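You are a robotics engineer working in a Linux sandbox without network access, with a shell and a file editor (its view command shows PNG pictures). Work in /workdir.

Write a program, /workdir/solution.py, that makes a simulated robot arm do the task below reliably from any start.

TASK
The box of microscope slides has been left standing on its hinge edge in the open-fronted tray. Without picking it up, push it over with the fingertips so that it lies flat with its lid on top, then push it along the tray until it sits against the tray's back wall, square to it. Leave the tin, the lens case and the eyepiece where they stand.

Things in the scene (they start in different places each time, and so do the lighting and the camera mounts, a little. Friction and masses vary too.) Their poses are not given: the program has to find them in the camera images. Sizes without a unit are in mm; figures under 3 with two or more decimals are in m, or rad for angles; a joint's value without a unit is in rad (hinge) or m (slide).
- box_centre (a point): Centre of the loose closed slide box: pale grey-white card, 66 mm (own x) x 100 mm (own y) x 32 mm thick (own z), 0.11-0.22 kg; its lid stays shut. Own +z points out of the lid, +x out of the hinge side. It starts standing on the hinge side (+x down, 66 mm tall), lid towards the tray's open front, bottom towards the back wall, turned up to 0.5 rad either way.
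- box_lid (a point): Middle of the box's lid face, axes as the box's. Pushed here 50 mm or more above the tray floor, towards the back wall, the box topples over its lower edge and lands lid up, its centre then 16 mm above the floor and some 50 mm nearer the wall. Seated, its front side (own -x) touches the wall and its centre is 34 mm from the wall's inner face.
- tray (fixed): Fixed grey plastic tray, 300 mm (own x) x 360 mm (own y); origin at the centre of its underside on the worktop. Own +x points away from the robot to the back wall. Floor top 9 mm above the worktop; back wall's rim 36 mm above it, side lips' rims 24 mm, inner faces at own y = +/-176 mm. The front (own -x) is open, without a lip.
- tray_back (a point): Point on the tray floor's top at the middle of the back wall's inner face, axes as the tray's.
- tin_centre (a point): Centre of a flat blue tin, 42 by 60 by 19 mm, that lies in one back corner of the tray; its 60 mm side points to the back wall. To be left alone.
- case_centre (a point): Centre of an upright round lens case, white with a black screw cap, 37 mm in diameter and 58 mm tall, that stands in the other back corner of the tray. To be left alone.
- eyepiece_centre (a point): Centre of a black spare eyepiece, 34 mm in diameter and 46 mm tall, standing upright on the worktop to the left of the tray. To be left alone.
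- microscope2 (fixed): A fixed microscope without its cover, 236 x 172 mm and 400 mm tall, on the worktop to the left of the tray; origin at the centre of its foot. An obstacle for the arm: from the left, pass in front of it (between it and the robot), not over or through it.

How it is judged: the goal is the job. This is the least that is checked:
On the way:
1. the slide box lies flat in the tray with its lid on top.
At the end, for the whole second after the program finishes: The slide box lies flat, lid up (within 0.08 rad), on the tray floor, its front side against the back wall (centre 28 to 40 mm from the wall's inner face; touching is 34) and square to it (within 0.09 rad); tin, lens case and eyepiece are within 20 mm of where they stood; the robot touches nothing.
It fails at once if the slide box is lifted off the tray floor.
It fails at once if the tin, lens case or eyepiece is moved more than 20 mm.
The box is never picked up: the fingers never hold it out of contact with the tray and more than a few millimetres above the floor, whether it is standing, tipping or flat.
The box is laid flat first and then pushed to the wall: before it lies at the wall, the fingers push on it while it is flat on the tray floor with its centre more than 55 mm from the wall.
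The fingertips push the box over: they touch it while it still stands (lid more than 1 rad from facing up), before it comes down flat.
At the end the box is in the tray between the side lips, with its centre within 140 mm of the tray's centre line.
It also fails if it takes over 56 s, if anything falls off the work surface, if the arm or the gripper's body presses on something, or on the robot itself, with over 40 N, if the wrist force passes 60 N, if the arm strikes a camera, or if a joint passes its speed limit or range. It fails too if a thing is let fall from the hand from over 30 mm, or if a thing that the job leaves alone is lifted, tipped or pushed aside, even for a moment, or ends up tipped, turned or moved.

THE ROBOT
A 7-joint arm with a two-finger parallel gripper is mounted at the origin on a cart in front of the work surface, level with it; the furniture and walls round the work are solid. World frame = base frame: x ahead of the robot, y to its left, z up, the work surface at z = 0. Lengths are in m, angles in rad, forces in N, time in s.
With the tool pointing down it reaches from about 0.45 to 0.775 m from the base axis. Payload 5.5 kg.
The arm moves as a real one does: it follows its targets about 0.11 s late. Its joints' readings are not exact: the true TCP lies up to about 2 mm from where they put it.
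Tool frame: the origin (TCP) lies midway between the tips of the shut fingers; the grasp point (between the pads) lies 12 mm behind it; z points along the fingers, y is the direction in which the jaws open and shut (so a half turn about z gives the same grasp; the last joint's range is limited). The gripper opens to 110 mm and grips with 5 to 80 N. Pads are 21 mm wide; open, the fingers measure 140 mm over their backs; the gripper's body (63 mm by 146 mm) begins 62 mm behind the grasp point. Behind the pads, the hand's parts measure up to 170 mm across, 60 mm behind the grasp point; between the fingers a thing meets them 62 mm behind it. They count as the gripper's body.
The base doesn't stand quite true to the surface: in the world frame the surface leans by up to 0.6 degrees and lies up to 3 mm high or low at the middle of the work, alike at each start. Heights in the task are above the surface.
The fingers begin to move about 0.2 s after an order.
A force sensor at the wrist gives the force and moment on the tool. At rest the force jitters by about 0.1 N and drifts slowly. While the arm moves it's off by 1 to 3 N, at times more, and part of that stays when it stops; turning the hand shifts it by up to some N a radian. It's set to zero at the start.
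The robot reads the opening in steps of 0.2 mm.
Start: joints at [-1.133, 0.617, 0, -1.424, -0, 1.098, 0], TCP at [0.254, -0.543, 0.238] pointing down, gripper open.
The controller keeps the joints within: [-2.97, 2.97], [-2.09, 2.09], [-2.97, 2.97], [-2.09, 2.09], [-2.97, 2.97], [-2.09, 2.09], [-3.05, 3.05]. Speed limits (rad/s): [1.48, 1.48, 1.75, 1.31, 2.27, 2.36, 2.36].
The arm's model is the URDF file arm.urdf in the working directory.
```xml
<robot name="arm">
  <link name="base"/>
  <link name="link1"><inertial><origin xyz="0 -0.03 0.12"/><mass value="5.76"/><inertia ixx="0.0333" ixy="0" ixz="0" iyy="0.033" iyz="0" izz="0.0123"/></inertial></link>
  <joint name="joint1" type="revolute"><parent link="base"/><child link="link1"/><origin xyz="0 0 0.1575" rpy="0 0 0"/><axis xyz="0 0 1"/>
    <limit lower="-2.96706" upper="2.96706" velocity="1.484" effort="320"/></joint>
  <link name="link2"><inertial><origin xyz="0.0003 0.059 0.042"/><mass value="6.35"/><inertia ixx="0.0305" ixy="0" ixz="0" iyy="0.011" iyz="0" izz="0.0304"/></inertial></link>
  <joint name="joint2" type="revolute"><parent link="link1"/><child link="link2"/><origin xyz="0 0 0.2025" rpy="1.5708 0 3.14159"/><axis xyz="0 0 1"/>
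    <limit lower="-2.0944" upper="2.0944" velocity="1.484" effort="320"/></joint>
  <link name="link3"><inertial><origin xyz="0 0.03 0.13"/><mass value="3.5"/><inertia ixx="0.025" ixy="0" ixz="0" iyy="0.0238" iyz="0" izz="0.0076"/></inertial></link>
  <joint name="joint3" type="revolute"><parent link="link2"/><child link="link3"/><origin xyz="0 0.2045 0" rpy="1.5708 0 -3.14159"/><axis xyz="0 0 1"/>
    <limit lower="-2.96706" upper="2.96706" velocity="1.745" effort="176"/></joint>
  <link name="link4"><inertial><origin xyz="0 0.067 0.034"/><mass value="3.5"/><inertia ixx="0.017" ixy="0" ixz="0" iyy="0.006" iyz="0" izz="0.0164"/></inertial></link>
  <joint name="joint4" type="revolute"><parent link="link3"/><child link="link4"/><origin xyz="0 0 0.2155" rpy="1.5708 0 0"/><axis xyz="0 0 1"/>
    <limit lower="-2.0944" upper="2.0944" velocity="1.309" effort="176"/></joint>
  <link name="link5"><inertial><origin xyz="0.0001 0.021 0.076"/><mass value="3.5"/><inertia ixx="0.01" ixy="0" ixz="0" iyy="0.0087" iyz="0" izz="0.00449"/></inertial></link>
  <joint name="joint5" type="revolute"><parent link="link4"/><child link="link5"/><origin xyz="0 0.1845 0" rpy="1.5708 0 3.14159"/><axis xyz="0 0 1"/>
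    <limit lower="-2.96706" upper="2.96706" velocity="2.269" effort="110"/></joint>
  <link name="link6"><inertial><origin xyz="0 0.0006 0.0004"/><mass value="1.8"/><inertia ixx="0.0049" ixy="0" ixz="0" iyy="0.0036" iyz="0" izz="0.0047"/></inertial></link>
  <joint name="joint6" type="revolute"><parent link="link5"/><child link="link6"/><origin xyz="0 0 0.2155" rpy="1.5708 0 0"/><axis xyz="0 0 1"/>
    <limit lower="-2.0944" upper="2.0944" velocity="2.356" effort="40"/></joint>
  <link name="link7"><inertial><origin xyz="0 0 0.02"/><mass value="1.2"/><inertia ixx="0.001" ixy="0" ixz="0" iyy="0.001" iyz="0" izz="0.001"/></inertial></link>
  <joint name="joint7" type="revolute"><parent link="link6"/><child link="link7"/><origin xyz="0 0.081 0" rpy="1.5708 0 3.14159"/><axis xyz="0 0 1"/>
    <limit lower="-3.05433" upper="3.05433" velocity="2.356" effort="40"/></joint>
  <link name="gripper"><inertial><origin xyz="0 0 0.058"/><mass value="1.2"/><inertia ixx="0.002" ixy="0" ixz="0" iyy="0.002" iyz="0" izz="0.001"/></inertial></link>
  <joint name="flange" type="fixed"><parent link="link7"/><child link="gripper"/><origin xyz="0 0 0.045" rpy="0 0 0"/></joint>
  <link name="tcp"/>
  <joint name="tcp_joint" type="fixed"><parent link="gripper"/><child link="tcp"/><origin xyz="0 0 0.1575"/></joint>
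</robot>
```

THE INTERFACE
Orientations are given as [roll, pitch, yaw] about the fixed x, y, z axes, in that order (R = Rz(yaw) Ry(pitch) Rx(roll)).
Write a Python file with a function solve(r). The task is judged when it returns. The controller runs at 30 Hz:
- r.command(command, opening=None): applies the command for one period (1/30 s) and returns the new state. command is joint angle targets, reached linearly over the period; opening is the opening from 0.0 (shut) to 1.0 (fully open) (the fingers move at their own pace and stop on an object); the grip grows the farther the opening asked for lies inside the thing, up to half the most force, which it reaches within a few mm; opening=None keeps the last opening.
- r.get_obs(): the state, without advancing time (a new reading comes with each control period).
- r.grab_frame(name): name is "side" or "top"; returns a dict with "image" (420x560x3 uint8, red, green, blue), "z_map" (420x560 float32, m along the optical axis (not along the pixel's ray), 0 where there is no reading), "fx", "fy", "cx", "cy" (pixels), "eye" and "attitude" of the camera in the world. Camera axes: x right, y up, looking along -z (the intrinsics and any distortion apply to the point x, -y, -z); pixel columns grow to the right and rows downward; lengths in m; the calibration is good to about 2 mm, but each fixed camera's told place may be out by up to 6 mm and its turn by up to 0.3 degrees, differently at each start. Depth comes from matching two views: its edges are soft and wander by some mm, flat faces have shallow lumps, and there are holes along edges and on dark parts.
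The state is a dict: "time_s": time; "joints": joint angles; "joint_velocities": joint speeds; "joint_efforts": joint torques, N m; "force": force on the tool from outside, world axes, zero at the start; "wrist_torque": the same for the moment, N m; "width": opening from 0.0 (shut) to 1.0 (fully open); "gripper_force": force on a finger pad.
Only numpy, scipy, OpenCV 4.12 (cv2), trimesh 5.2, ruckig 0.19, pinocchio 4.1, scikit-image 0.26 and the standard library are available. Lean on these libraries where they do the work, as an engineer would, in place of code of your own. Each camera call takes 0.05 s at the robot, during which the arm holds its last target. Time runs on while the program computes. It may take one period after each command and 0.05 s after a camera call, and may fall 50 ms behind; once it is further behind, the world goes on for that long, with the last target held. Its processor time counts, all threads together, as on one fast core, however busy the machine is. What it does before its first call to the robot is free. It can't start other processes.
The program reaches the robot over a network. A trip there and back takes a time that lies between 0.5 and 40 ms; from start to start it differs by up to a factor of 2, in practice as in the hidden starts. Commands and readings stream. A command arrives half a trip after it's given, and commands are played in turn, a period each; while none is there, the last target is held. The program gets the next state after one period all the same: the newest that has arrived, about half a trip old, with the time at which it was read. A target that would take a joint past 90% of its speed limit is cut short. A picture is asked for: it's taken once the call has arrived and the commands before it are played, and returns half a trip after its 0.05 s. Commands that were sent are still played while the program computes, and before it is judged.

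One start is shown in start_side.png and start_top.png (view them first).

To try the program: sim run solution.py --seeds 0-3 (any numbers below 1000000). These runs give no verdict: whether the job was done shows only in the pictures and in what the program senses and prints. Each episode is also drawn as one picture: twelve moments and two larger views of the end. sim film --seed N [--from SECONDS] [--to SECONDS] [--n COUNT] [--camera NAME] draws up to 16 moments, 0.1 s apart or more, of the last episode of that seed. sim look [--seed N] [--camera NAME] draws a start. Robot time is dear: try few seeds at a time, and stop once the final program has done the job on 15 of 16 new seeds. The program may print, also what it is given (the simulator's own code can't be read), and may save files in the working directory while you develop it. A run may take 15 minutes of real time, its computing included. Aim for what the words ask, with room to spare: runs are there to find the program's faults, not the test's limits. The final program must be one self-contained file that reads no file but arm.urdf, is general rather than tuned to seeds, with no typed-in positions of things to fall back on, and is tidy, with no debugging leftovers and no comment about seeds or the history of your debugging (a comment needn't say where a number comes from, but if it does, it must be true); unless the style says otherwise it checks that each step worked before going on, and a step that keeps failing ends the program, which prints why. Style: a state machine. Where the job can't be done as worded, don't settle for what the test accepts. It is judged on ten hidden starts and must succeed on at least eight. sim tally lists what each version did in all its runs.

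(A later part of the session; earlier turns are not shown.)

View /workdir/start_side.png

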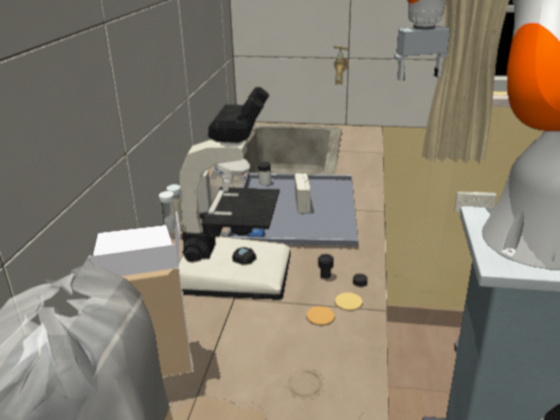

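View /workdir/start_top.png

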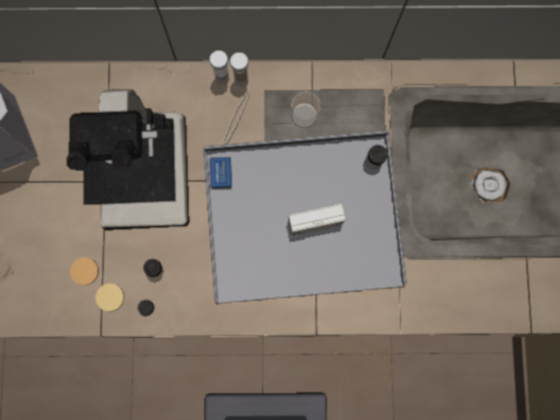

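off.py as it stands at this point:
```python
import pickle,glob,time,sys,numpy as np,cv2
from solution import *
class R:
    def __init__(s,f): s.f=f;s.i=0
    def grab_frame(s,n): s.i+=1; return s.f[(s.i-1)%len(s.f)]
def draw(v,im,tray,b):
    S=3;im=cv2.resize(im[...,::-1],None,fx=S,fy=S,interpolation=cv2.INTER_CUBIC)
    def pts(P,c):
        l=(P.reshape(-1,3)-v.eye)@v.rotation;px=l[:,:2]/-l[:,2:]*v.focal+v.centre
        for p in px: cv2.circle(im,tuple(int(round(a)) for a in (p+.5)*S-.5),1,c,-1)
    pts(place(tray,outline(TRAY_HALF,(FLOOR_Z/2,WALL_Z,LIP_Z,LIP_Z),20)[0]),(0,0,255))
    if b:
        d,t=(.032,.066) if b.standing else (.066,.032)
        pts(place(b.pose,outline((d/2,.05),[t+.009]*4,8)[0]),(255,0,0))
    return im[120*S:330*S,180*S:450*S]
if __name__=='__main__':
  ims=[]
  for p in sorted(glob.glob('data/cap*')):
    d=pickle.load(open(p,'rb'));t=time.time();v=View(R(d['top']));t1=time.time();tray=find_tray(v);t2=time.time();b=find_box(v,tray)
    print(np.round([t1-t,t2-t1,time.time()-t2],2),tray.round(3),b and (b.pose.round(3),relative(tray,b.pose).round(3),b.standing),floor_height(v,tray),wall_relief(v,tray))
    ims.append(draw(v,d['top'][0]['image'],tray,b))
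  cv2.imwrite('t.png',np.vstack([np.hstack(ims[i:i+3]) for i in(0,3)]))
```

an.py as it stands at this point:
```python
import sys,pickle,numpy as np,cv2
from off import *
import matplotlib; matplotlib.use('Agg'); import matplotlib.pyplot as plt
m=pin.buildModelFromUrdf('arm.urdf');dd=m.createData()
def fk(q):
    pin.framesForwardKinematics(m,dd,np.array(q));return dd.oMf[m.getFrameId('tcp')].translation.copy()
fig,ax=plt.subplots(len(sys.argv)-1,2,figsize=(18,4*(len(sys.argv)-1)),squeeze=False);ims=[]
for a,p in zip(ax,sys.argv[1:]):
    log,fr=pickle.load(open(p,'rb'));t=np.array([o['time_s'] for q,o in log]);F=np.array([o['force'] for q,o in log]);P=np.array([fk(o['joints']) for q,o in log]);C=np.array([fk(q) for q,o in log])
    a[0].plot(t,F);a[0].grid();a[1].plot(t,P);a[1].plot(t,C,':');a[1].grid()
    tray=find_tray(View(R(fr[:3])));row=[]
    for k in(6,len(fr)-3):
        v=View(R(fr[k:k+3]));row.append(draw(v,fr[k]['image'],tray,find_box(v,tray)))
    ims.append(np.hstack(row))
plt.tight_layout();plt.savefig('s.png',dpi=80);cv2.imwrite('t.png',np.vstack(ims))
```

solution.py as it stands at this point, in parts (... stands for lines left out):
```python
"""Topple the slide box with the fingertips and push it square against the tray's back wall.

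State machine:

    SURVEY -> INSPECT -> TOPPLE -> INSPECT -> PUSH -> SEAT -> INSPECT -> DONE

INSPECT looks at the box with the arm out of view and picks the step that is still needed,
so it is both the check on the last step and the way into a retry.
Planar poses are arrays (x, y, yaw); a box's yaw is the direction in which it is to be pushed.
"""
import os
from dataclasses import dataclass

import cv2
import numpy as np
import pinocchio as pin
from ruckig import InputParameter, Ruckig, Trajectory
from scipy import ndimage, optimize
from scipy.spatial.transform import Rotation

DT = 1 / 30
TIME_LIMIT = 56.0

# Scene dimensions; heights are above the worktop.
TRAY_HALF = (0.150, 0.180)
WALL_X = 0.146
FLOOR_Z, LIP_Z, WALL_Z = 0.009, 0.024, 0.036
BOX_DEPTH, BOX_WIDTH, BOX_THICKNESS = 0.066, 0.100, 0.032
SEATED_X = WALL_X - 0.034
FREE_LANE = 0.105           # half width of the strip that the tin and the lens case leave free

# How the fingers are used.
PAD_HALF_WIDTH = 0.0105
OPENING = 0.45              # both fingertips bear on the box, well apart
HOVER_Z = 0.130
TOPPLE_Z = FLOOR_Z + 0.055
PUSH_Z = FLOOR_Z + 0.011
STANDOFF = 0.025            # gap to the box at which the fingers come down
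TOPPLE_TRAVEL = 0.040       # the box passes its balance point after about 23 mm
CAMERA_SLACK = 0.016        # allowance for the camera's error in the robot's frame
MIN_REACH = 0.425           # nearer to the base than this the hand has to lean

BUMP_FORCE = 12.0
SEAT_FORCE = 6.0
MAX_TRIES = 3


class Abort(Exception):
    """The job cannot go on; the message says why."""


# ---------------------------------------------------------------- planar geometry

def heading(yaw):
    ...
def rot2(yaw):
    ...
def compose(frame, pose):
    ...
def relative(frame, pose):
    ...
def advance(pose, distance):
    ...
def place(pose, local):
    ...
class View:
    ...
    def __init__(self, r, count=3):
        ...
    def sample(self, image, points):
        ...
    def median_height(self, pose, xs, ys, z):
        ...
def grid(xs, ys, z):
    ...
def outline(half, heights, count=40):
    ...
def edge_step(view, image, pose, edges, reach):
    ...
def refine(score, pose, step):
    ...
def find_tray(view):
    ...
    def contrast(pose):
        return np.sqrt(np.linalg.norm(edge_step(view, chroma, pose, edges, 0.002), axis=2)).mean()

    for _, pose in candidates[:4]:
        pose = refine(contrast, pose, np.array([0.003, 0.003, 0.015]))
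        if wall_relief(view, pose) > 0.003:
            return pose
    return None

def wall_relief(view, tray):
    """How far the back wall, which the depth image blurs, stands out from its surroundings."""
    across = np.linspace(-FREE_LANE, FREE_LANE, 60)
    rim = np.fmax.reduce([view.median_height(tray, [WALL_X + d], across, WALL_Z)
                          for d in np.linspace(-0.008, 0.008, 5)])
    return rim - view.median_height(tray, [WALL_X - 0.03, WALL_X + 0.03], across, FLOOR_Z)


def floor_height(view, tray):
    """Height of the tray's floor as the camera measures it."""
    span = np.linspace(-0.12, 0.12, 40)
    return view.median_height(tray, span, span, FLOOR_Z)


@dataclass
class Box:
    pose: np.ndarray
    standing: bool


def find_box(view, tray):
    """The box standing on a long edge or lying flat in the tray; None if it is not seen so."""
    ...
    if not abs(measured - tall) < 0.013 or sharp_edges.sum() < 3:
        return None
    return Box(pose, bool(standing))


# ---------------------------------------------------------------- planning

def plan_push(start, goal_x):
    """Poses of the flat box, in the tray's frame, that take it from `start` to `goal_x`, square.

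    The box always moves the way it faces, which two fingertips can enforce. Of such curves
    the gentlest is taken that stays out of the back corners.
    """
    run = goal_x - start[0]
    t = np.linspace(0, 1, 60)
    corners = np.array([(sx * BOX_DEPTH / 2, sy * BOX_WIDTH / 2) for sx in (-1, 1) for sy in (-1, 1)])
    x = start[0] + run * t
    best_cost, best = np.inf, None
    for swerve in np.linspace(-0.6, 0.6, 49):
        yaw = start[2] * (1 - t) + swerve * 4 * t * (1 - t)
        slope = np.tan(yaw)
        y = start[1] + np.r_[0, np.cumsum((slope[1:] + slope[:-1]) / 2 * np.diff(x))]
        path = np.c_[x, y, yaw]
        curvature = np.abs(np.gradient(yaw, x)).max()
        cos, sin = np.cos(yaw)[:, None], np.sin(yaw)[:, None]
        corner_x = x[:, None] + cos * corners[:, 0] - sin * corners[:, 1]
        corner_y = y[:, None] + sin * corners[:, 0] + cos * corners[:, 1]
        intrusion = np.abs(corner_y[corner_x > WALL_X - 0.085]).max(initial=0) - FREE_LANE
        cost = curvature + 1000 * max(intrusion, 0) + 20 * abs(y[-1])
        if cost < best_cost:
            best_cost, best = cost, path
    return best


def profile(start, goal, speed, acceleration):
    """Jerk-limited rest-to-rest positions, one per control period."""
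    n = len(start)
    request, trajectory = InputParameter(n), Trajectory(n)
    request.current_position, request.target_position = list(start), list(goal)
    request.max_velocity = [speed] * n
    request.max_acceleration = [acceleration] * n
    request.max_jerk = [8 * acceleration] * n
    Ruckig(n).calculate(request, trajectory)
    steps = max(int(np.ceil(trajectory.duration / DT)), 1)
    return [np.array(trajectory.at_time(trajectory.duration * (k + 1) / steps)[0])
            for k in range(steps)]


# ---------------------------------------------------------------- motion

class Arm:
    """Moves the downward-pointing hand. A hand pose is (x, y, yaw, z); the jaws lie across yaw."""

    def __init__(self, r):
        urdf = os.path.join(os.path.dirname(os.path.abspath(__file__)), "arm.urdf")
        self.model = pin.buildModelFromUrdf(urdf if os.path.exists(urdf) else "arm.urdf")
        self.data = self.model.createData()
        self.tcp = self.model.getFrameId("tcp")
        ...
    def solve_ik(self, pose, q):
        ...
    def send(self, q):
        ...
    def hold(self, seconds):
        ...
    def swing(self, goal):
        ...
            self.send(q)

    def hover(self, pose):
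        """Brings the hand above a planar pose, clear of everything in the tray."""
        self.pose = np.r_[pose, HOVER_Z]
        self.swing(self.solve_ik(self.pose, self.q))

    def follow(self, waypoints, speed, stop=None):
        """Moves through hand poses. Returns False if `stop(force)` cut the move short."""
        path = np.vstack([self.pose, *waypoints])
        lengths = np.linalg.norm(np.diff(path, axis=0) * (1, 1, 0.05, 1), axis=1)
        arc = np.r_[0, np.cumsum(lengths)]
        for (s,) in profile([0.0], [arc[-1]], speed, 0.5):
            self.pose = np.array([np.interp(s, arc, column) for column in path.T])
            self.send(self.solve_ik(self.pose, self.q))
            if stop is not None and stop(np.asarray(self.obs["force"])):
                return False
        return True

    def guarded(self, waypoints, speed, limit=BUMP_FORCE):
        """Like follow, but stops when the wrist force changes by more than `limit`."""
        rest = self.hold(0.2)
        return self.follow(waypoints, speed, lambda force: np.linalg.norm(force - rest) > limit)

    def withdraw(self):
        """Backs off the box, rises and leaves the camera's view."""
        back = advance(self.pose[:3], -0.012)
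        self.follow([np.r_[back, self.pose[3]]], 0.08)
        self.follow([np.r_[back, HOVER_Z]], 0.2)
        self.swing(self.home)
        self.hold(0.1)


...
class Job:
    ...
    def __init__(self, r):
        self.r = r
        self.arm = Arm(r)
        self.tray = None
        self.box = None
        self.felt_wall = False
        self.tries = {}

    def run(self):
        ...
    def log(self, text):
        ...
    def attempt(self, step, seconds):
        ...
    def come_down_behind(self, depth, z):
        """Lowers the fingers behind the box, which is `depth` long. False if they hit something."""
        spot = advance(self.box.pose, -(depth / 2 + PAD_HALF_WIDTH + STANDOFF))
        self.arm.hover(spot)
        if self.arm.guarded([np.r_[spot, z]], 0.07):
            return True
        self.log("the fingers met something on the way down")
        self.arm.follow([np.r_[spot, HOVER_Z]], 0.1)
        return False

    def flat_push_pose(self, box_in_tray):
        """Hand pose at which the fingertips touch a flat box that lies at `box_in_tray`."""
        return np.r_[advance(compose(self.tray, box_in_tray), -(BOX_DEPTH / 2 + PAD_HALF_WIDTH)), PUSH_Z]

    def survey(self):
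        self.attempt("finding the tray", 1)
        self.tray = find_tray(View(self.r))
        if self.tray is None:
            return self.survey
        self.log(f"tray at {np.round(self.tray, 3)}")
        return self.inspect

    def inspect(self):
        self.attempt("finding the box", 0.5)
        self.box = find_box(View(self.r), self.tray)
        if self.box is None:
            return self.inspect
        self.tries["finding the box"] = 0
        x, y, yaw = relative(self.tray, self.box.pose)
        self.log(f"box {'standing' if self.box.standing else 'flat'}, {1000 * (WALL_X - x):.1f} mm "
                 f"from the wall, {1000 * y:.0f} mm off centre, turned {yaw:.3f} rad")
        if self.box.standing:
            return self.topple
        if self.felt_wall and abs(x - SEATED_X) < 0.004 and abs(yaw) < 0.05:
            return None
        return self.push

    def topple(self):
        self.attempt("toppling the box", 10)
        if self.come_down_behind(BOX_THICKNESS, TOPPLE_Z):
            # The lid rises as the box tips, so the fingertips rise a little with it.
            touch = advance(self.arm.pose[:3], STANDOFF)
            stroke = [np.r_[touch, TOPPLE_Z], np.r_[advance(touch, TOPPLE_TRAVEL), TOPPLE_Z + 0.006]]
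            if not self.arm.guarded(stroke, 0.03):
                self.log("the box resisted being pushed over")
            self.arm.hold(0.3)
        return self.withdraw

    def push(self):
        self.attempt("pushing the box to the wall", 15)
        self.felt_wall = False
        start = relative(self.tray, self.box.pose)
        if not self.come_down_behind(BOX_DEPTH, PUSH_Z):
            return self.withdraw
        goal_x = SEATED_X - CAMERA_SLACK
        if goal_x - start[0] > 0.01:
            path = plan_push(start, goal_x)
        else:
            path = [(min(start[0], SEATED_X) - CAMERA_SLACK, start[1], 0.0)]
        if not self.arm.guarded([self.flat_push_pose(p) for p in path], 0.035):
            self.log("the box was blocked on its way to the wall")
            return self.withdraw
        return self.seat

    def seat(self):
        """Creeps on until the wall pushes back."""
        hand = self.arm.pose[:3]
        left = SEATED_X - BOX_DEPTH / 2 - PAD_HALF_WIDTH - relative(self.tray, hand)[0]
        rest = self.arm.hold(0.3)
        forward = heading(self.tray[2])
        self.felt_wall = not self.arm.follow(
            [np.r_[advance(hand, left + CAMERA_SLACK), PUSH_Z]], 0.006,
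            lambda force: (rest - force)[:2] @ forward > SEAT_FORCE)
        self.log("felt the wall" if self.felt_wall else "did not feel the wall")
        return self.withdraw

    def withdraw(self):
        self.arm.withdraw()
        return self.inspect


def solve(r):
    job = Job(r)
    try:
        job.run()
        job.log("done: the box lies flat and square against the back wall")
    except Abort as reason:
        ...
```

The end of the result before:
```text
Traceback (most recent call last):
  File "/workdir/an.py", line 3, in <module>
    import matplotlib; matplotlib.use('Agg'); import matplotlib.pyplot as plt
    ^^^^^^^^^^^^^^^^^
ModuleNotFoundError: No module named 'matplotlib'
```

```bash
cd /workdir; cat > an.py <<'E'
import sys,pickle,numpy as np,cv2
from off import *
m=pin.buildModelFromUrdf('arm.urdf');dd=m.createData()
def fk(q):
    pin.framesForwardKinematics(m,dd,np.array(q));return dd.oMf[m.getFrameId('tcp')].translation.copy()
ims=[]
for p in sys.argv[1:]:
    log,fr=pickle.load(open(p,'rb'));t=np.array([o['time_s'] for q,o in log]);F=np.array([o['force'] for q,o in log]);P=np.array([fk(o['joints']) for q,o in log]);C=np.array([fk(q) for q,o in log])
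    tray=find_tray(View(R(fr[:3])));row=[]
    pl=np.full((630,1000,3),255,'u1')
    for y in range(-15,10): cv2.line(pl,(0,250-y*25),(1000,250-y*25),(220,220,220) if y%5 else (120,120,120))
    for x in range(0,28): cv2.line(pl,(x*36,0),(x*36,630),(220,220,220) if x%5 else (120,120,120))
    for i,c in enumerate([(0,0,255),(0,160,0),(255,0,0)]): cv2.polylines(pl,[np.c_[t*36,250-F[:,i]*25].astype('i4')],False,c)
    cv2.polylines(pl,[np.c_[t*36,620-P[:,2]*1000].astype('i4')],False,0)
    k=np.argmin(F[:,0]);print('hand at peak: wall dist',WALL_X-relative(tray,np.r_[P[k,:2],0])[0]-.0435, 'z',P[k,2])
    for j in range(k-10,k+5):print('   ',round(t[j],2),F[j].round(1),(P[j]*1000).round(1),((C[j]-P[j])*1000).round(1))
    for k in(6,len(fr)-3):
        v=View(R(fr[k:k+3]));row.append(draw(v,fr[k]['image'],tray,find_box(v,tray)))
    ims.append(np.hstack(row+[pl]))
cv2.imwrite('t.png',np.vstack(ims))
E
python3 an.py data/run_0.38662.pkl data/run_0.37291.pkl; sim film --seed 2 --from 4.2 --to 6.4 --n 12 --camera side
```

View /workdir/t.png

```text
hand at peak: wall dist 0.03253430798086214 z 0.01995159024412585
    20.56 [-1.3 -0.   0.5] [623.6 -69.2  20. ] [0.8 0.1 0. ]
    20.59 [-1.1 -0.   0.8] [623.8 -69.1  20. ] [0.8 0.1 0. ]
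    20.62 [-1.2 -0.1  0.5] [623.9 -69.1  20. ] [0.8 0.1 0. ]
    20.66 [-1.2 -0.1  0.7] [624.1 -69.1  20. ] [0.8 0.1 0. ]
    20.69 [-1.2  0.   0.8] [624.3 -69.1  20. ] [0.7 0.1 0. ]
    20.72 [-2.6  0.1  1.6] [624.5 -69.   20. ] [0.8 0.1 0. ]
    20.76 [-6.5 -0.1  5.4] [624.6 -69.   20. ] [0.9 0.1 0. ]
    20.79 [-8.7  0.1  7. ] [624.6 -69.   20. ] [1.1 0.1 0. ]
    20.82 [-11.5  -0.2   9.3] [624.7 -69.   20. ] [1.  0.1 0. ]
    20.86 [-13.   -0.6  10.2] [624.7 -69.   20. ] [0.8 0.1 0. ]
    20.89 [-13.5  -0.4  10.4] [624.7 -69.   20. ] [0.4 0.  0. ]
    20.92 [-11.2  -0.3   9.3] [624.7 -69.   19.9] [-0.5 -0.   0.1]
    20.96 [-5.4 -0.2  4.1] [624.6 -69.1  20. ] [-1.6 -0.2  0. ]
    20.99 [ 1.2  0.4 -0.3] [624.4 -69.1  19.9] [-3.  -0.3  0.1]
    21.02 [1.1 0.5 0.1] [623.9 -69.1  20. ] [-4.1 -0.5  0. ]
hand at peak: wall dist 0.04067179577408295 z 0.019987670704928157
    19.04 [-3.1  0.4  2.8] [ 607.5 -115.6   20. ] [ 0.9 -0.1  0. ]
    19.08 [-3.4  0.4  2.7] [ 607.7 -115.7   20. ] [ 0.8 -0.1 -0. ]
    19.11 [-2.9  0.6  2.9] [ 607.9 -115.7   20. ] [ 0.8 -0.1 -0. ]
    19.14 [-3.2  0.4  2.9] [ 608.1 -115.7   20. ] [ 0.8 -0.1 -0. ]
    19.18 [-3.4  0.7  3. ] [ 608.3 -115.7   20. ] [ 0.8 -0.1  0. ]
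    19.21 [-3.3  0.8  3. ] [ 608.5 -115.8   20. ] [ 0.8 -0.1 -0. ]
    19.24 [-6.8  0.8  5.9] [ 608.6 -115.8   20. ] [ 0.9 -0.1 -0. ]
    19.27 [-9.1  1.2  8.1] [ 608.7 -115.8   20. ] [ 1.1 -0.1  0. ]
    19.31 [-11.6   1.9  10.4] [ 608.7 -115.8   20. ] [ 1.  -0.1  0. ]
    19.34 [-13.3   2.   12.1] [ 608.7 -115.8   20. ] [ 0.8 -0.1  0. ]
    19.38 [-13.7   2.3  12.5] [ 608.8 -115.8   20. ] [ 0.4 -0.   0. ]
    19.41 [-11.7   1.9  10.6] [ 608.7 -115.8   20. ] [-0.5  0.1  0. ]
    19.44 [-5.2  0.8  4.6] [ 608.7 -115.8   20. ] [-1.7  0.2  0. ]
    19.48 [ 0.8  0.1 -0. ] [ 608.4 -115.8   20. ] [-3.   0.4  0. ]
    19.51 [ 1.  -0.  -0.1] [ 607.9 -115.7   20. ] [-4.1  0.5  0. ]
picture: /workdir/pics/part_0_2.png
```

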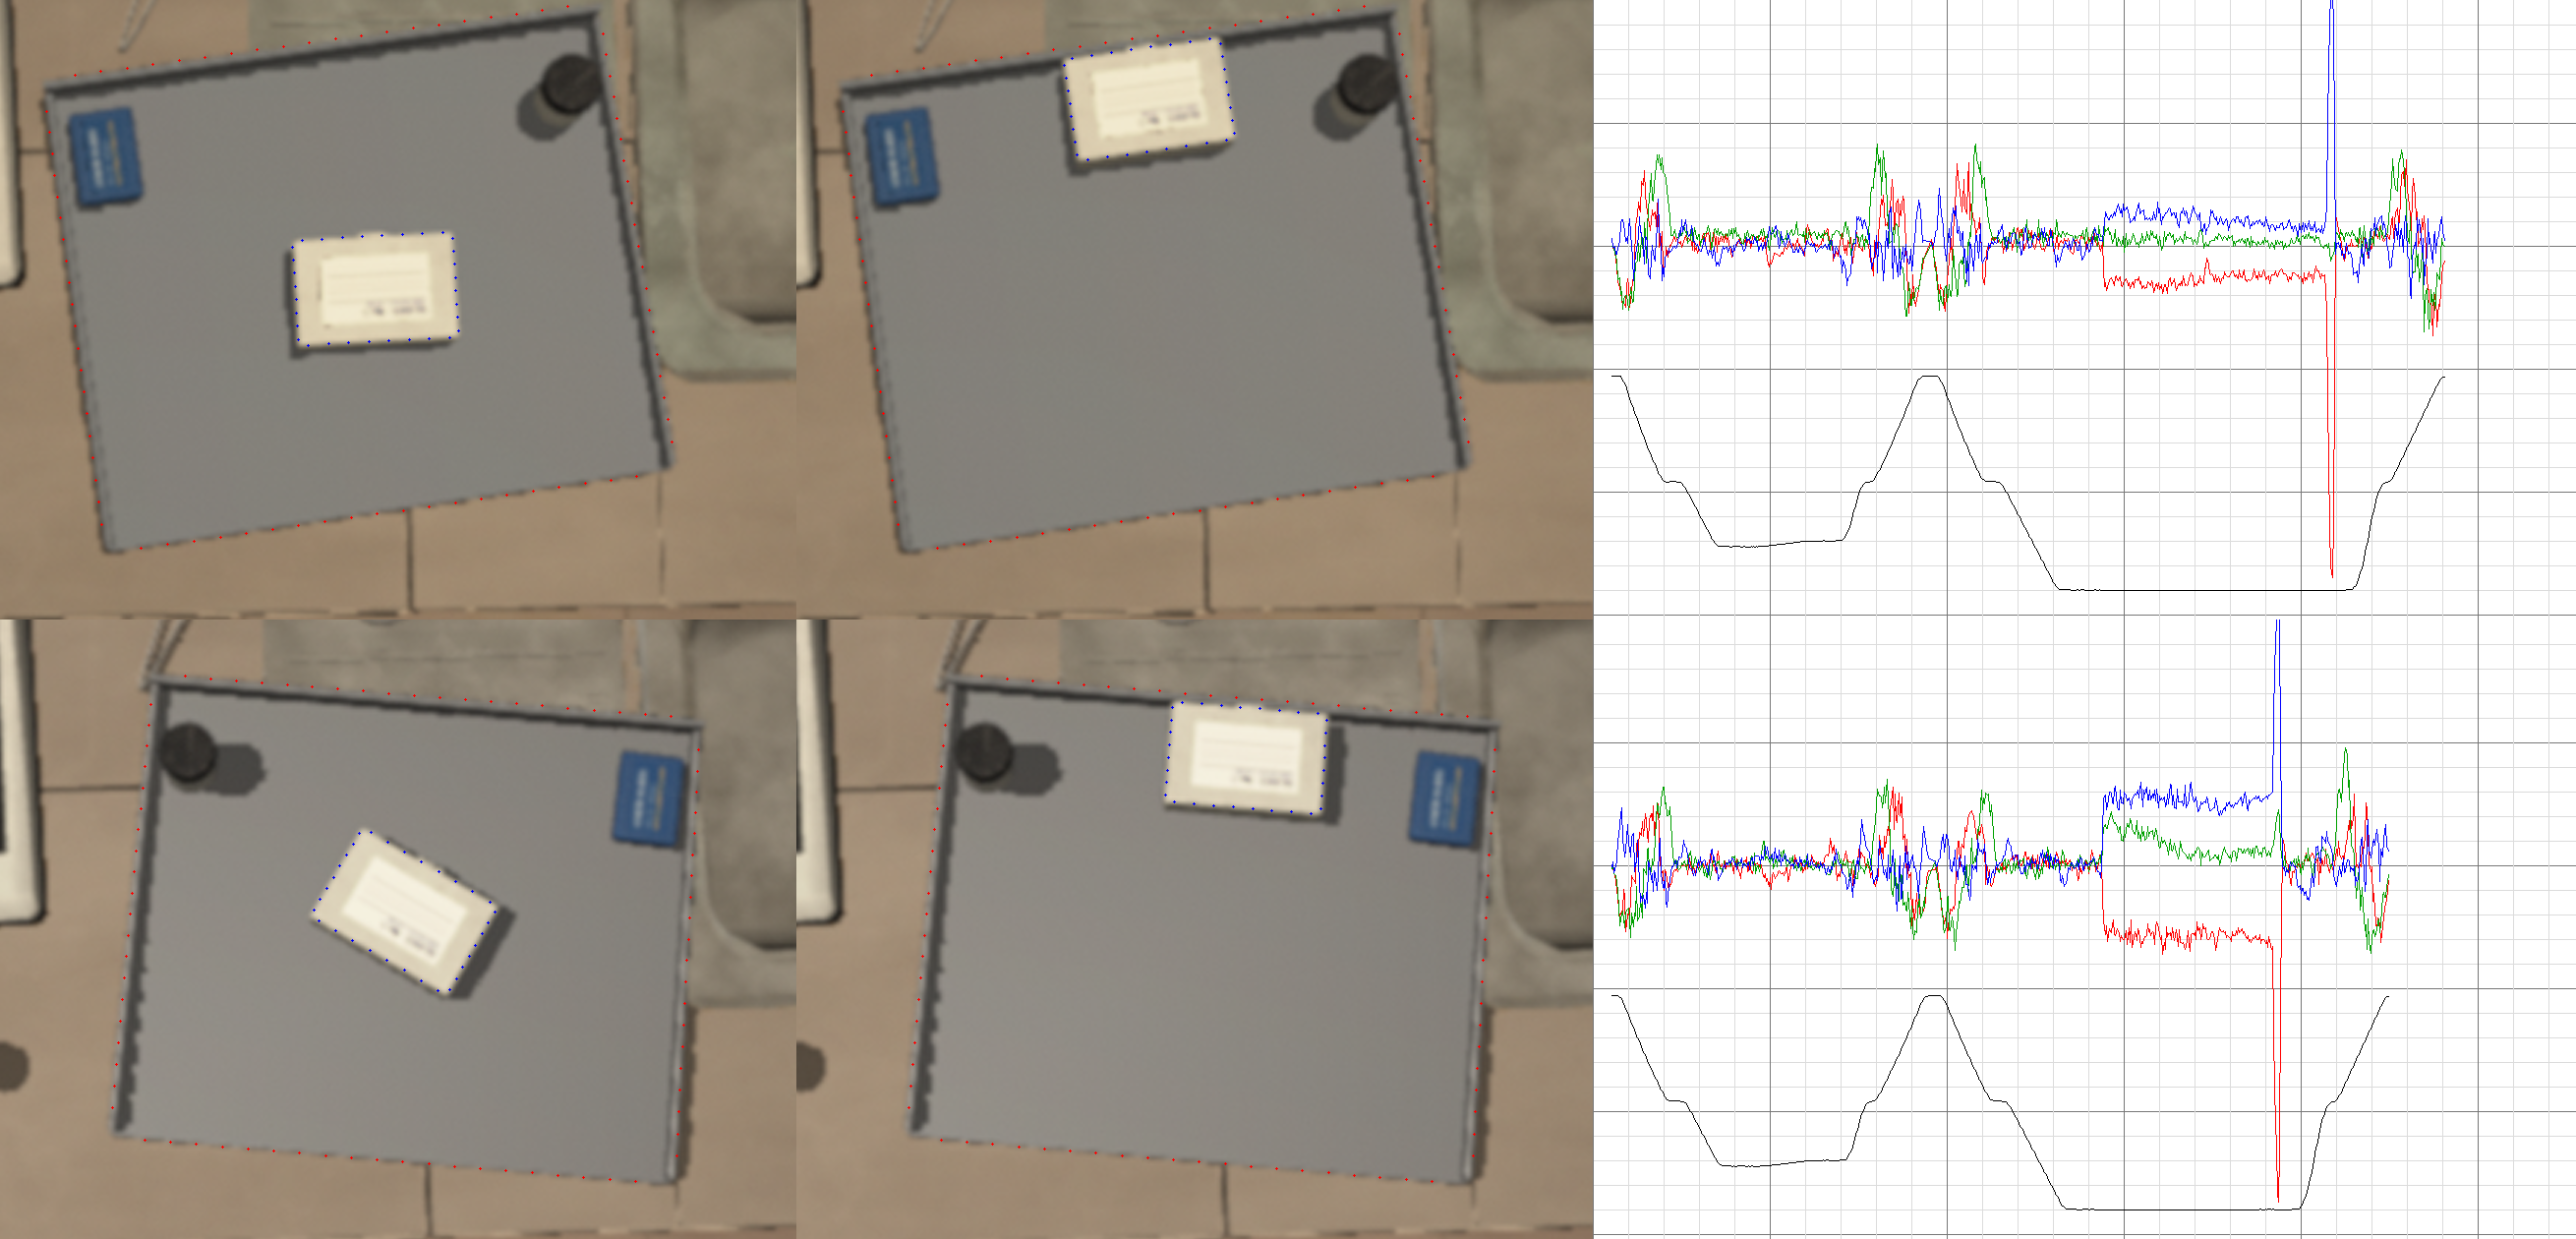

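View /workdir/pics/part_0_2.png

```bash
cd /workdir; sim film --seed 1 --from 14 --to 14.2 --n 1 --camera side; sim film --seed 1 --from 14 --to 14.2 --n 1 --camera foo; ls pics; python3 -c "
import cv2,glob
for p in glob.glob('pics/*'):print(p,cv2.imread(p).shape)"
```

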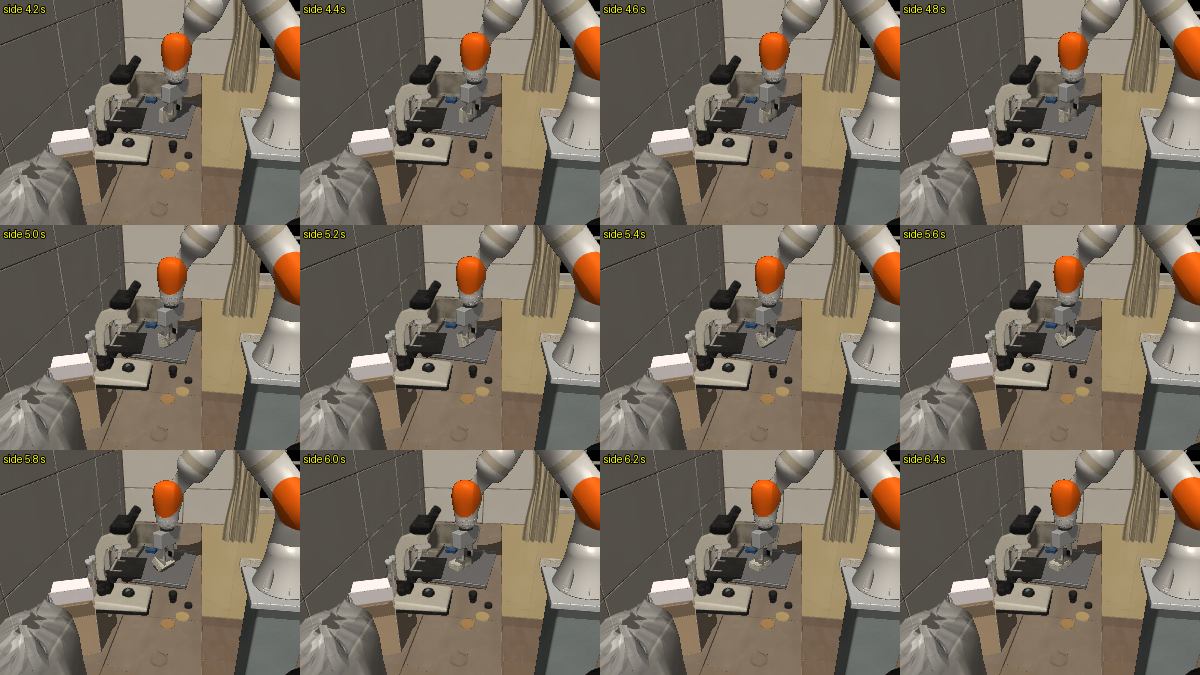

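```text
picture: /workdir/pics/part_1_1.png
film_10_1.png
film_10_2.png
part_0_2.png
part_1_1.png
pics/film_10_2.png (1125, 1200, 3)
pics/film_10_1.png (1125, 1200, 3)
pics/part_0_2.png (675, 1200, 3)
pics/part_1_1.png (450, 1200, 3)
refused: cameras: side, top
```

```bash
cd /workdir; python3 - <<'E'
import cv2,subprocess,numpy as np,re
ims=[]
for seed,t in[(1,14),(1,5.1),(1,5.4),(1,5.7),(2,5.2),(2,5.5),(2,5.8),(2,14)]:
    o=subprocess.run(f'sim film --seed {seed} --from {t} --to {t+.1} --n 1 --camera side',shell=True,capture_output=True,text=True).stdout
    im=cv2.imread(re.search(r'/\S+png',o).group());ims.append(cv2.resize(im[160:270,290:400],None,fx=4,fy=4,interpolation=cv2.INTER_CUBIC))
cv2.imwrite('t.png',np.vstack([np.hstack(ims[:4]),np.hstack(ims[4:])]))
E
```

View /workdir/t.png

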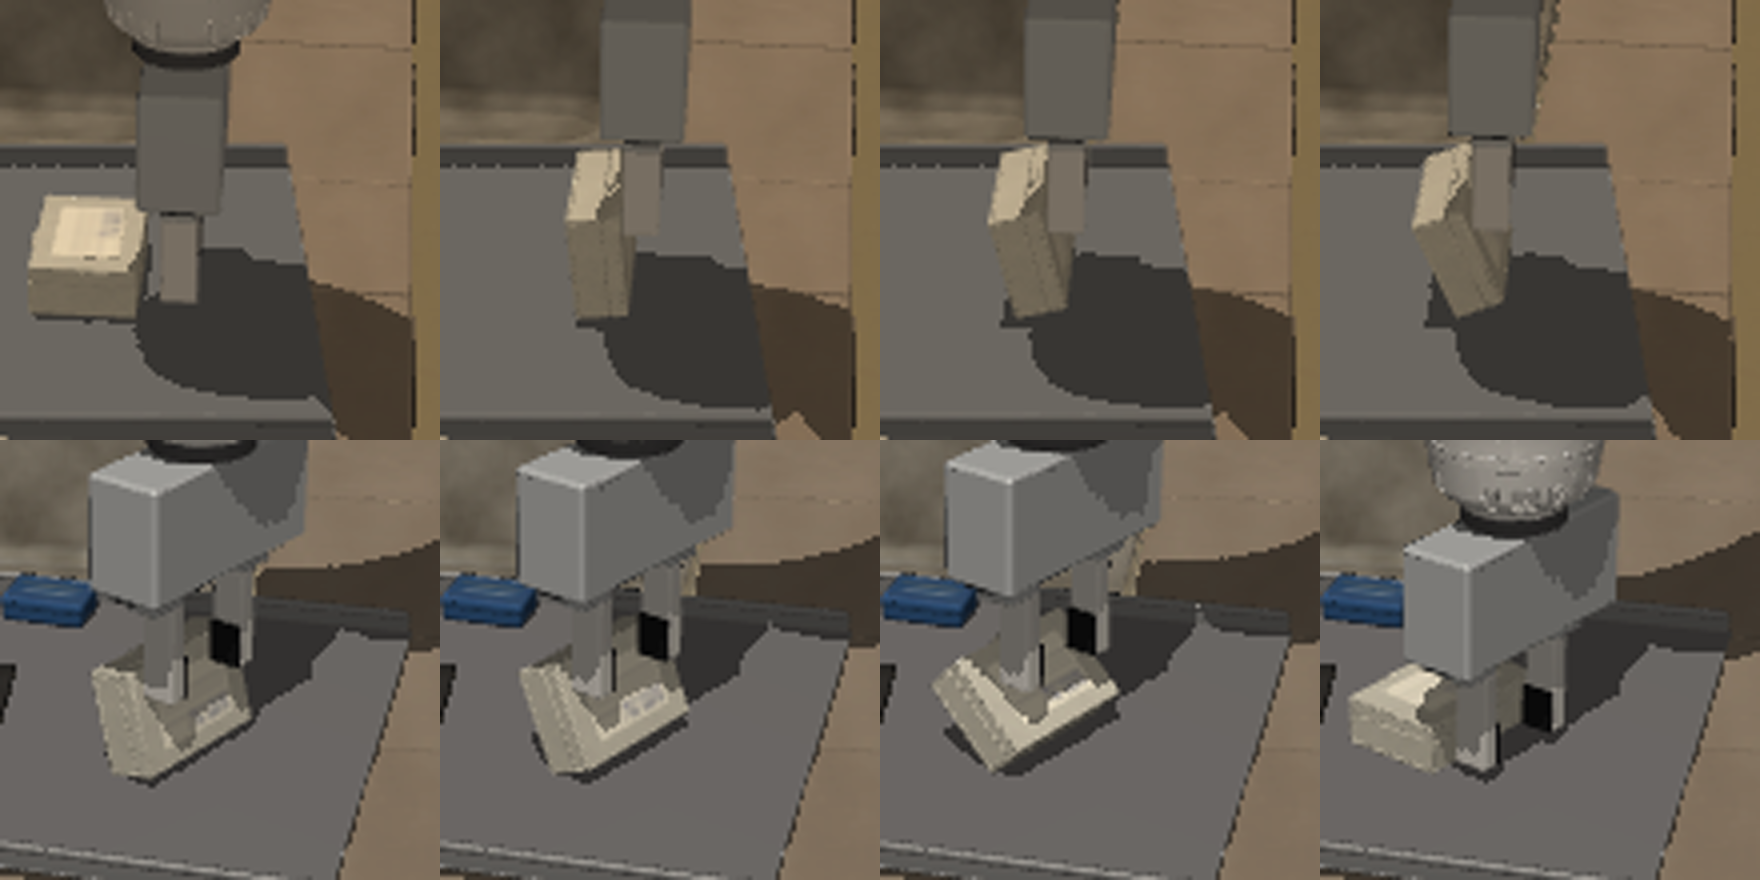

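```bash
cd /workdir; python3 - <<'E'
s=open('solution.py').read()
def rep(a,b):
    global s
    assert s.count(a)==1,a
    s=s.replace(a,b)
rep('''FREE_LANE = 0.105           # half width of the strip that the tin and the lens case leave free
''','''TIN_SIZE, TIN_Z = (0.060, 0.042), FLOOR_Z + 0.019
CASE_SIZE, CASE_Z = (0.037, 0.037), FLOOR_Z + 0.058
''')
rep('''TOPPLE_TRAVEL = 0.040       # the box passes its balance point after about 23 mm
CAMERA_SLACK = 0.016 ''','''TOPPLE_TRAVEL = 0.048       # the box passes its balance point after about 26 mm
TOPPLE_RISE = 0.007         # the lid rises as the box tips, and the fingertips rise with it
CLEARANCE = 0.020           # kept between the box and the things in the back corners
CAMERA_SLACK = 0.020 ''')
rep('''SEAT_FORCE = 6.0
''','''SEAT_FORCE = 6.0
BIND_FORCE = 1.5            # upward drag at which the fingertips give way ...
RIDE_SLOPE = 0.02           # ... by this much per distance pushed
''')
rep('''        if wall_relief(view, pose) > 0.003:
            return pose
    return None
''','''        if wall_relief(view, pose) > 0.005:
            return snap_to_wall(view, pose)
    return None


def snap_to_wall(view, tray):
    """Shifts the tray along its x axis onto the edge between the wall's lit rim and its shaded face."""
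    shifts = np.arange(-0.005, 0.0051, 0.0005)
    face, rim = (view.sample(view.brightness, place(tray, grid(WALL_X + shifts + d, WALL_SPAN, WALL_Z)))
                 for d in (-0.0015, 0.0015))
    steps = (rim - face).mean(axis=1)
    return advance(tray, shifts[steps.argmax()]) if steps.max() > 0.1 else tray
''')
rep('''    across = np.linspace(-FREE_LANE, FREE_LANE, 60)
''','')
rep('[WALL_X + d], across','[WALL_X + d], WALL_SPAN')
rep('WALL_X + 0.03], across','WALL_X + 0.03], WALL_SPAN')
rep('''WALL_X = 0.146
''','''WALL_X = 0.146
WALL_SPAN = np.linspace(-0.1, 0.1, 60)      # where along its length the wall is measured
''')
rep('''@dataclass
class Box:''','''def find_corner_things(view, tray):
    """Centres, in the tray's frame, of the blue tin and of the black cap in the corner opposite."""
    cell = 0.002
    xs = np.arange(0, WALL_X, cell)

    def peak(image, ys, z, size):
        values = view.sample(image, place(tray, grid(xs, ys, z)))
        score = ndimage.uniform_filter(values, [round(s / cell) for s in size],
                                       mode="constant", cval=np.median(values))
        i, j = np.unravel_index(score.argmax(), score.shape)
        return np.array([xs[i], ys[j]])

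    blueness = view.chroma[..., 2] - view.chroma[..., 0]
    tin = peak(blueness, np.arange(-TRAY_HALF[1], TRAY_HALF[1], cell), TIN_Z, TIN_SIZE)
    other_side = -np.sign(tin[1]) * np.arange(TRAY_HALF[1] / 2, TRAY_HALF[1], cell)
    return np.array([tin, peak(-view.brightness, other_side, CASE_Z, CASE_SIZE)])


@dataclass
class Box:''')
a=s.index('def plan_push');b=s.index('def profile')
s=s[:a]+'''def corner_gap(path, things):
    """Least distance between the flat box along `path` and the tin or the lens case."""
    edges = outline((BOX_DEPTH / 2, BOX_WIDTH / 2), [0] * 4, count=6)[0].reshape(-1, 3)
    corners = np.array([(x * BOX_DEPTH / 2, y * BOX_WIDTH / 2, 0) for x in (-1, 1) for y in (-1, 1)])
    rim = np.vstack([edges, corners])
    swept = np.vstack([place(pose, rim)[:, :2] for pose in path])
    return min(np.linalg.norm(np.maximum(np.abs(swept - centre) - np.divide(size, 2), 0), axis=1).min()
               for centre, size in zip(things, (TIN_SIZE, CASE_SIZE)))


def plan_push(start, things):
    """Poses of the flat box, in the tray's frame, from `start` to just short of the wall, square.

    The box always moves the way it faces, which two fingertips can enforce. Of such curves
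    the gentlest is taken that keeps clear of the things in the back corners.
    """
    goal_x = SEATED_X - CAMERA_SLACK
    if goal_x - start[0] < 0.01:
        # Too near for a curve: square the hand behind the box and let the wall turn it.
        return [(min(start[0], SEATED_X) - CAMERA_SLACK, start[1], 0.0)]
    t = np.linspace(0, 1, 30)
    x = start[0] + (goal_x - start[0]) * t
    options = []
    for swerve in np.linspace(-0.5, 0.5, 21):
        yaw = start[2] * (1 - t) + swerve * 4 * t * (1 - t)
        y = start[1] + integrate.cumulative_trapezoid(np.tan(yaw), x, initial=0)
        path = np.c_[x, y, yaw]
        gap = corner_gap([*path[::3], np.array([SEATED_X, y[-1], 0.0])], things)
        curvature = np.abs(np.gradient(yaw, x)).max()
        if curvature < 1 / MIN_TURN_RADIUS or swerve == 0:
            options.append((curvature + 1000 * max(CLEARANCE - gap, 0), gap, path))
    _, gap, path = min(options, key=lambda option: option[0])
    if gap < CLEARANCE / 4:
        raise Abort("the box cannot be pushed to the wall without touching the tin or the lens case")
    return path


'''+s[b:]
rep("import ndimage, optimize","import integrate, ndimage, optimize")
rep("MIN_REACH = 0.425 ","MIN_TURN_RADIUS = 0.04      # of the pushed box; on tighter turns a fingertip loses contact\nMIN_REACH = 0.425 ")
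a=s.index('    def follow(');b=s.index('    def withdraw(self):\n        """Backs')
s=s[:a]+'''    def follow(self, waypoints, speed, stop=None, ride=False):
        """Moves through hand poses. Returns False if `stop(force change)` cut the move short.

        With `ride`, the hand creeps up while it is dragged upwards: on a floor that rises,
        the fingertips would otherwise wedge the box down.
        """
        rest = self.hold(0.2) if stop else None
        path = np.vstack([self.pose, *waypoints])
        lengths = np.linalg.norm(np.diff(path, axis=0) * (1, 1, 0.05, 1), axis=1)
        arc = np.r_[0, np.cumsum(lengths)]
        rise = 0.0
        for (s,) in profile([0.0], [arc[-1]], speed, 0.5):
            self.pose = np.array([np.interp(s, arc, column) for column in path.T]) + (0, 0, 0, rise)
            self.send(self.solve_ik(self.pose, self.q))
            if stop:
                force = np.asarray(self.obs["force"]) - rest
                if stop(force):
                    return False
                if ride and force[2] > BIND_FORCE:
                    rise += RIDE_SLOPE * speed * DT
        return True

'''+s[b:]
rep('''class Arm:
''','''def bumped(force):
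    return np.linalg.norm(force) > BUMP_FORCE


class Arm:
''')
rep("self.arm.guarded([np.r_[spot, z]], 0.07)","self.arm.follow([np.r_[spot, z]], 0.07, bumped)")
a=s.index('    def survey(');b=s.index('    def withdraw(self):\n        self.arm.withdraw')
s=s[:a]+'''    def survey(self):
        self.attempt("finding the tray", 1)
        view = View(self.r)
        self.tray = find_tray(view)
        if self.tray is None:
            return self.survey
        self.things = find_corner_things(view, self.tray)
        self.log(f"tray at {np.round(self.tray, 3)}; in it, tin at {np.round(self.things[0], 3)} "
                 f"and lens case at {np.round(self.things[1], 3)}")
        return self.inspect

    def inspect(self):
        self.attempt("finding the box", 0.5)
        view = View(self.r)
        box = find_box(view, self.tray)
        if box is None:
            return self.inspect
        self.tries["finding the box"] = 0
        before, self.box = self.box, box
        x, y, yaw = relative(self.tray, box.pose)
        self.log(f"box {'standing' if box.standing else 'flat'}, {1000 * (WALL_X - x):.1f} mm "
                 f"from the wall, {1000 * y:.0f} mm off centre, turned {yaw:.3f} rad")
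        if box.standing:
            return self.topple
        if before is not None and before.standing and relative(before.pose, box.pose)[0] < 0:
            raise Abort("the box fell towards the robot, so its lid is underneath")
        if not (self.felt_wall and abs(x - SEATED_X) < 0.004 and abs(yaw) < 0.05):
            return self.push
        shift = np.linalg.norm(find_corner_things(view, self.tray) - self.things, axis=1).max()
        if shift > 0.01:
            raise Abort(f"the box is seated, but the tin or the lens case has moved {1000 * shift:.0f} mm")
        return None

    def topple(self):
        self.attempt("toppling the box", 10)
        if self.come_down_behind(BOX_THICKNESS, TOPPLE_Z):
            touch = advance(self.arm.pose[:3], STANDOFF)
            stroke = [np.r_[touch, TOPPLE_Z],
                      np.r_[advance(touch, TOPPLE_TRAVEL), TOPPLE_Z + TOPPLE_RISE]]
            if not self.arm.follow(stroke, 0.03, bumped):
                self.log("the box resisted being pushed over")
            self.arm.hold(0.3)
        return self.withdraw

    def push(self):
        start = relative(self.tray, self.box.pose)
        self.attempt("pushing the box to the wall", 16 + max(SEATED_X - start[0], 0) / 0.035)
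        self.felt_wall = False
        stroke = [self.flat_push_pose(pose) for pose in plan_push(start, self.things)]
        if not self.come_down_behind(BOX_DEPTH, PUSH_Z):
            return self.withdraw
        if not self.arm.follow(stroke, 0.035, bumped, ride=True):
            self.log("the box was blocked on its way to the wall")
            return self.withdraw
        return self.seat

    def seat(self):
        """Creeps on until the wall pushes back."""
        hand, z = self.arm.pose[:3], self.arm.pose[3]
        left = SEATED_X - BOX_DEPTH / 2 - PAD_HALF_WIDTH - relative(self.tray, hand)[0]
        forward = heading(self.tray[2])
        self.felt_wall = not self.arm.follow(
            [np.r_[advance(hand, left + CAMERA_SLACK), z]], 0.006,
            lambda force: -force[:2] @ forward > SEAT_FORCE or bumped(force), ride=True)
        self.log("felt the wall" if self.felt_wall else "did not feel the wall")
        return self.withdraw

'''+s[b:]
rep("        self.box = None\n","        self.things = None\n        self.box = None\n")
rep("SURVEY -> INSPECT -> TOPPLE -> INSPECT -> PUSH -> SEAT -> INSPECT -> DONE","SURVEY -> INSPECT -> TOPPLE -> WITHDRAW -> INSPECT -> PUSH -> SEAT -> WITHDRAW -> INSPECT")
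open('solution.py','w').write(s)
E
cat > chk.py <<'E'
from off import *
for p in sorted(glob.glob('data/cap*')):
    v=View(R(pickle.load(open(p,'rb'))['top']));t=find_tray(v);print(t.round(4),find_corner_things(v,t).round(3).tolist())
for p in sorted(glob.glob('data/run*')):
    log,fr=pickle.load(open(p,'rb'))
    if len(fr)<10: continue
    v=View(R(fr[:3]));t=find_tray(v);w=View(R(fr[-3:]));print(p,WALL_X-relative(t,find_box(w,t).pose)[0],find_corner_things(v,t)-find_corner_things(w,t))
th=np.array([[.1,.15],[.11,-.15]])
for st in[(.05,.05,.5),(.05,-.05,.5),(-.04,.05,.5),(0,0,0),(.03,.06,.5),(.075,0,.3)]:
    t=time.time();p=plan_push(np.array(st),th);print(st,p[[10,20,-1]].round(3).tolist(),np.abs(np.gradient(p[:,2],p[:,0])).max(),time.time()-t)
E
python3 chk.py
```

```text
[ 0.5337 -0.1015  0.0253] [[0.098, -0.148], [0.1, 0.148]]
[ 0.5476 -0.0929 -0.1131] [[0.098, -0.148], [0.094, 0.152]]
[ 0.5664 -0.0947 -0.1364] [[0.104, -0.152], [0.1, 0.154]]
[ 0.551  -0.064   0.1249] [[0.1, 0.146], [0.096, -0.148]]
[ 0.5696 -0.0766 -0.0612] [[0.1, -0.146], [0.09, 0.154]]
[ 0.5718 -0.0851 -0.122 ] [[0.106, 0.15], [0.096, -0.144]]
data/run_0.37291.pkl 0.03499232675865692 [[0. 0.]
 [0. 0.]]
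data/run_0.38662.pkl 0.03458060419130872 [[0. 0.]
 [0. 0.]]
(0.05, 0.05, 0.5) [[0.064, 0.056, 0.328], [0.079, 0.06, 0.155], [0.092, 0.061, 0.0]] 11.904761904761965 0.0051310062408447266
(0.05, -0.05, 0.5) [[0.064, -0.044, 0.328], [0.079, -0.04, 0.155], [0.092, -0.039, 0.0]] 11.904761904761965 0.004479169845581055
(-0.04, 0.05, 0.5) [[0.006, 0.062, 0.056], [0.051, 0.06, -0.102], [0.092, 0.057, 0.0]] 12.565308254963417 0.004429340362548828
(0, 0, 0) [[0.032, 0.0, 0.0], [0.063, 0.0, 0.0], [0.092, 0.0, 0.0]] 0.0 0.004431247711181641
Traceback (most recent call last):
  File "/workdir/chk.py", line 10, in <module>
    t=time.time();p=plan_push(np.array(st),th);print(st,p[[10,20,-1]].round(3).tolist(),np.abs(np.gradient(p[:,2],p[:,0])).max(),time.time()-t)
                    ~~~~~~~~~^^^^^^^^^^^^^^^^^
  File "/workdir/solution.py", line 319, in plan_push
    raise Abort("the box cannot be pushed to the wall without touching the tin or the lens case")
solution.Abort: the box cannot be pushed to the wall without touching the tin or the lens case
```

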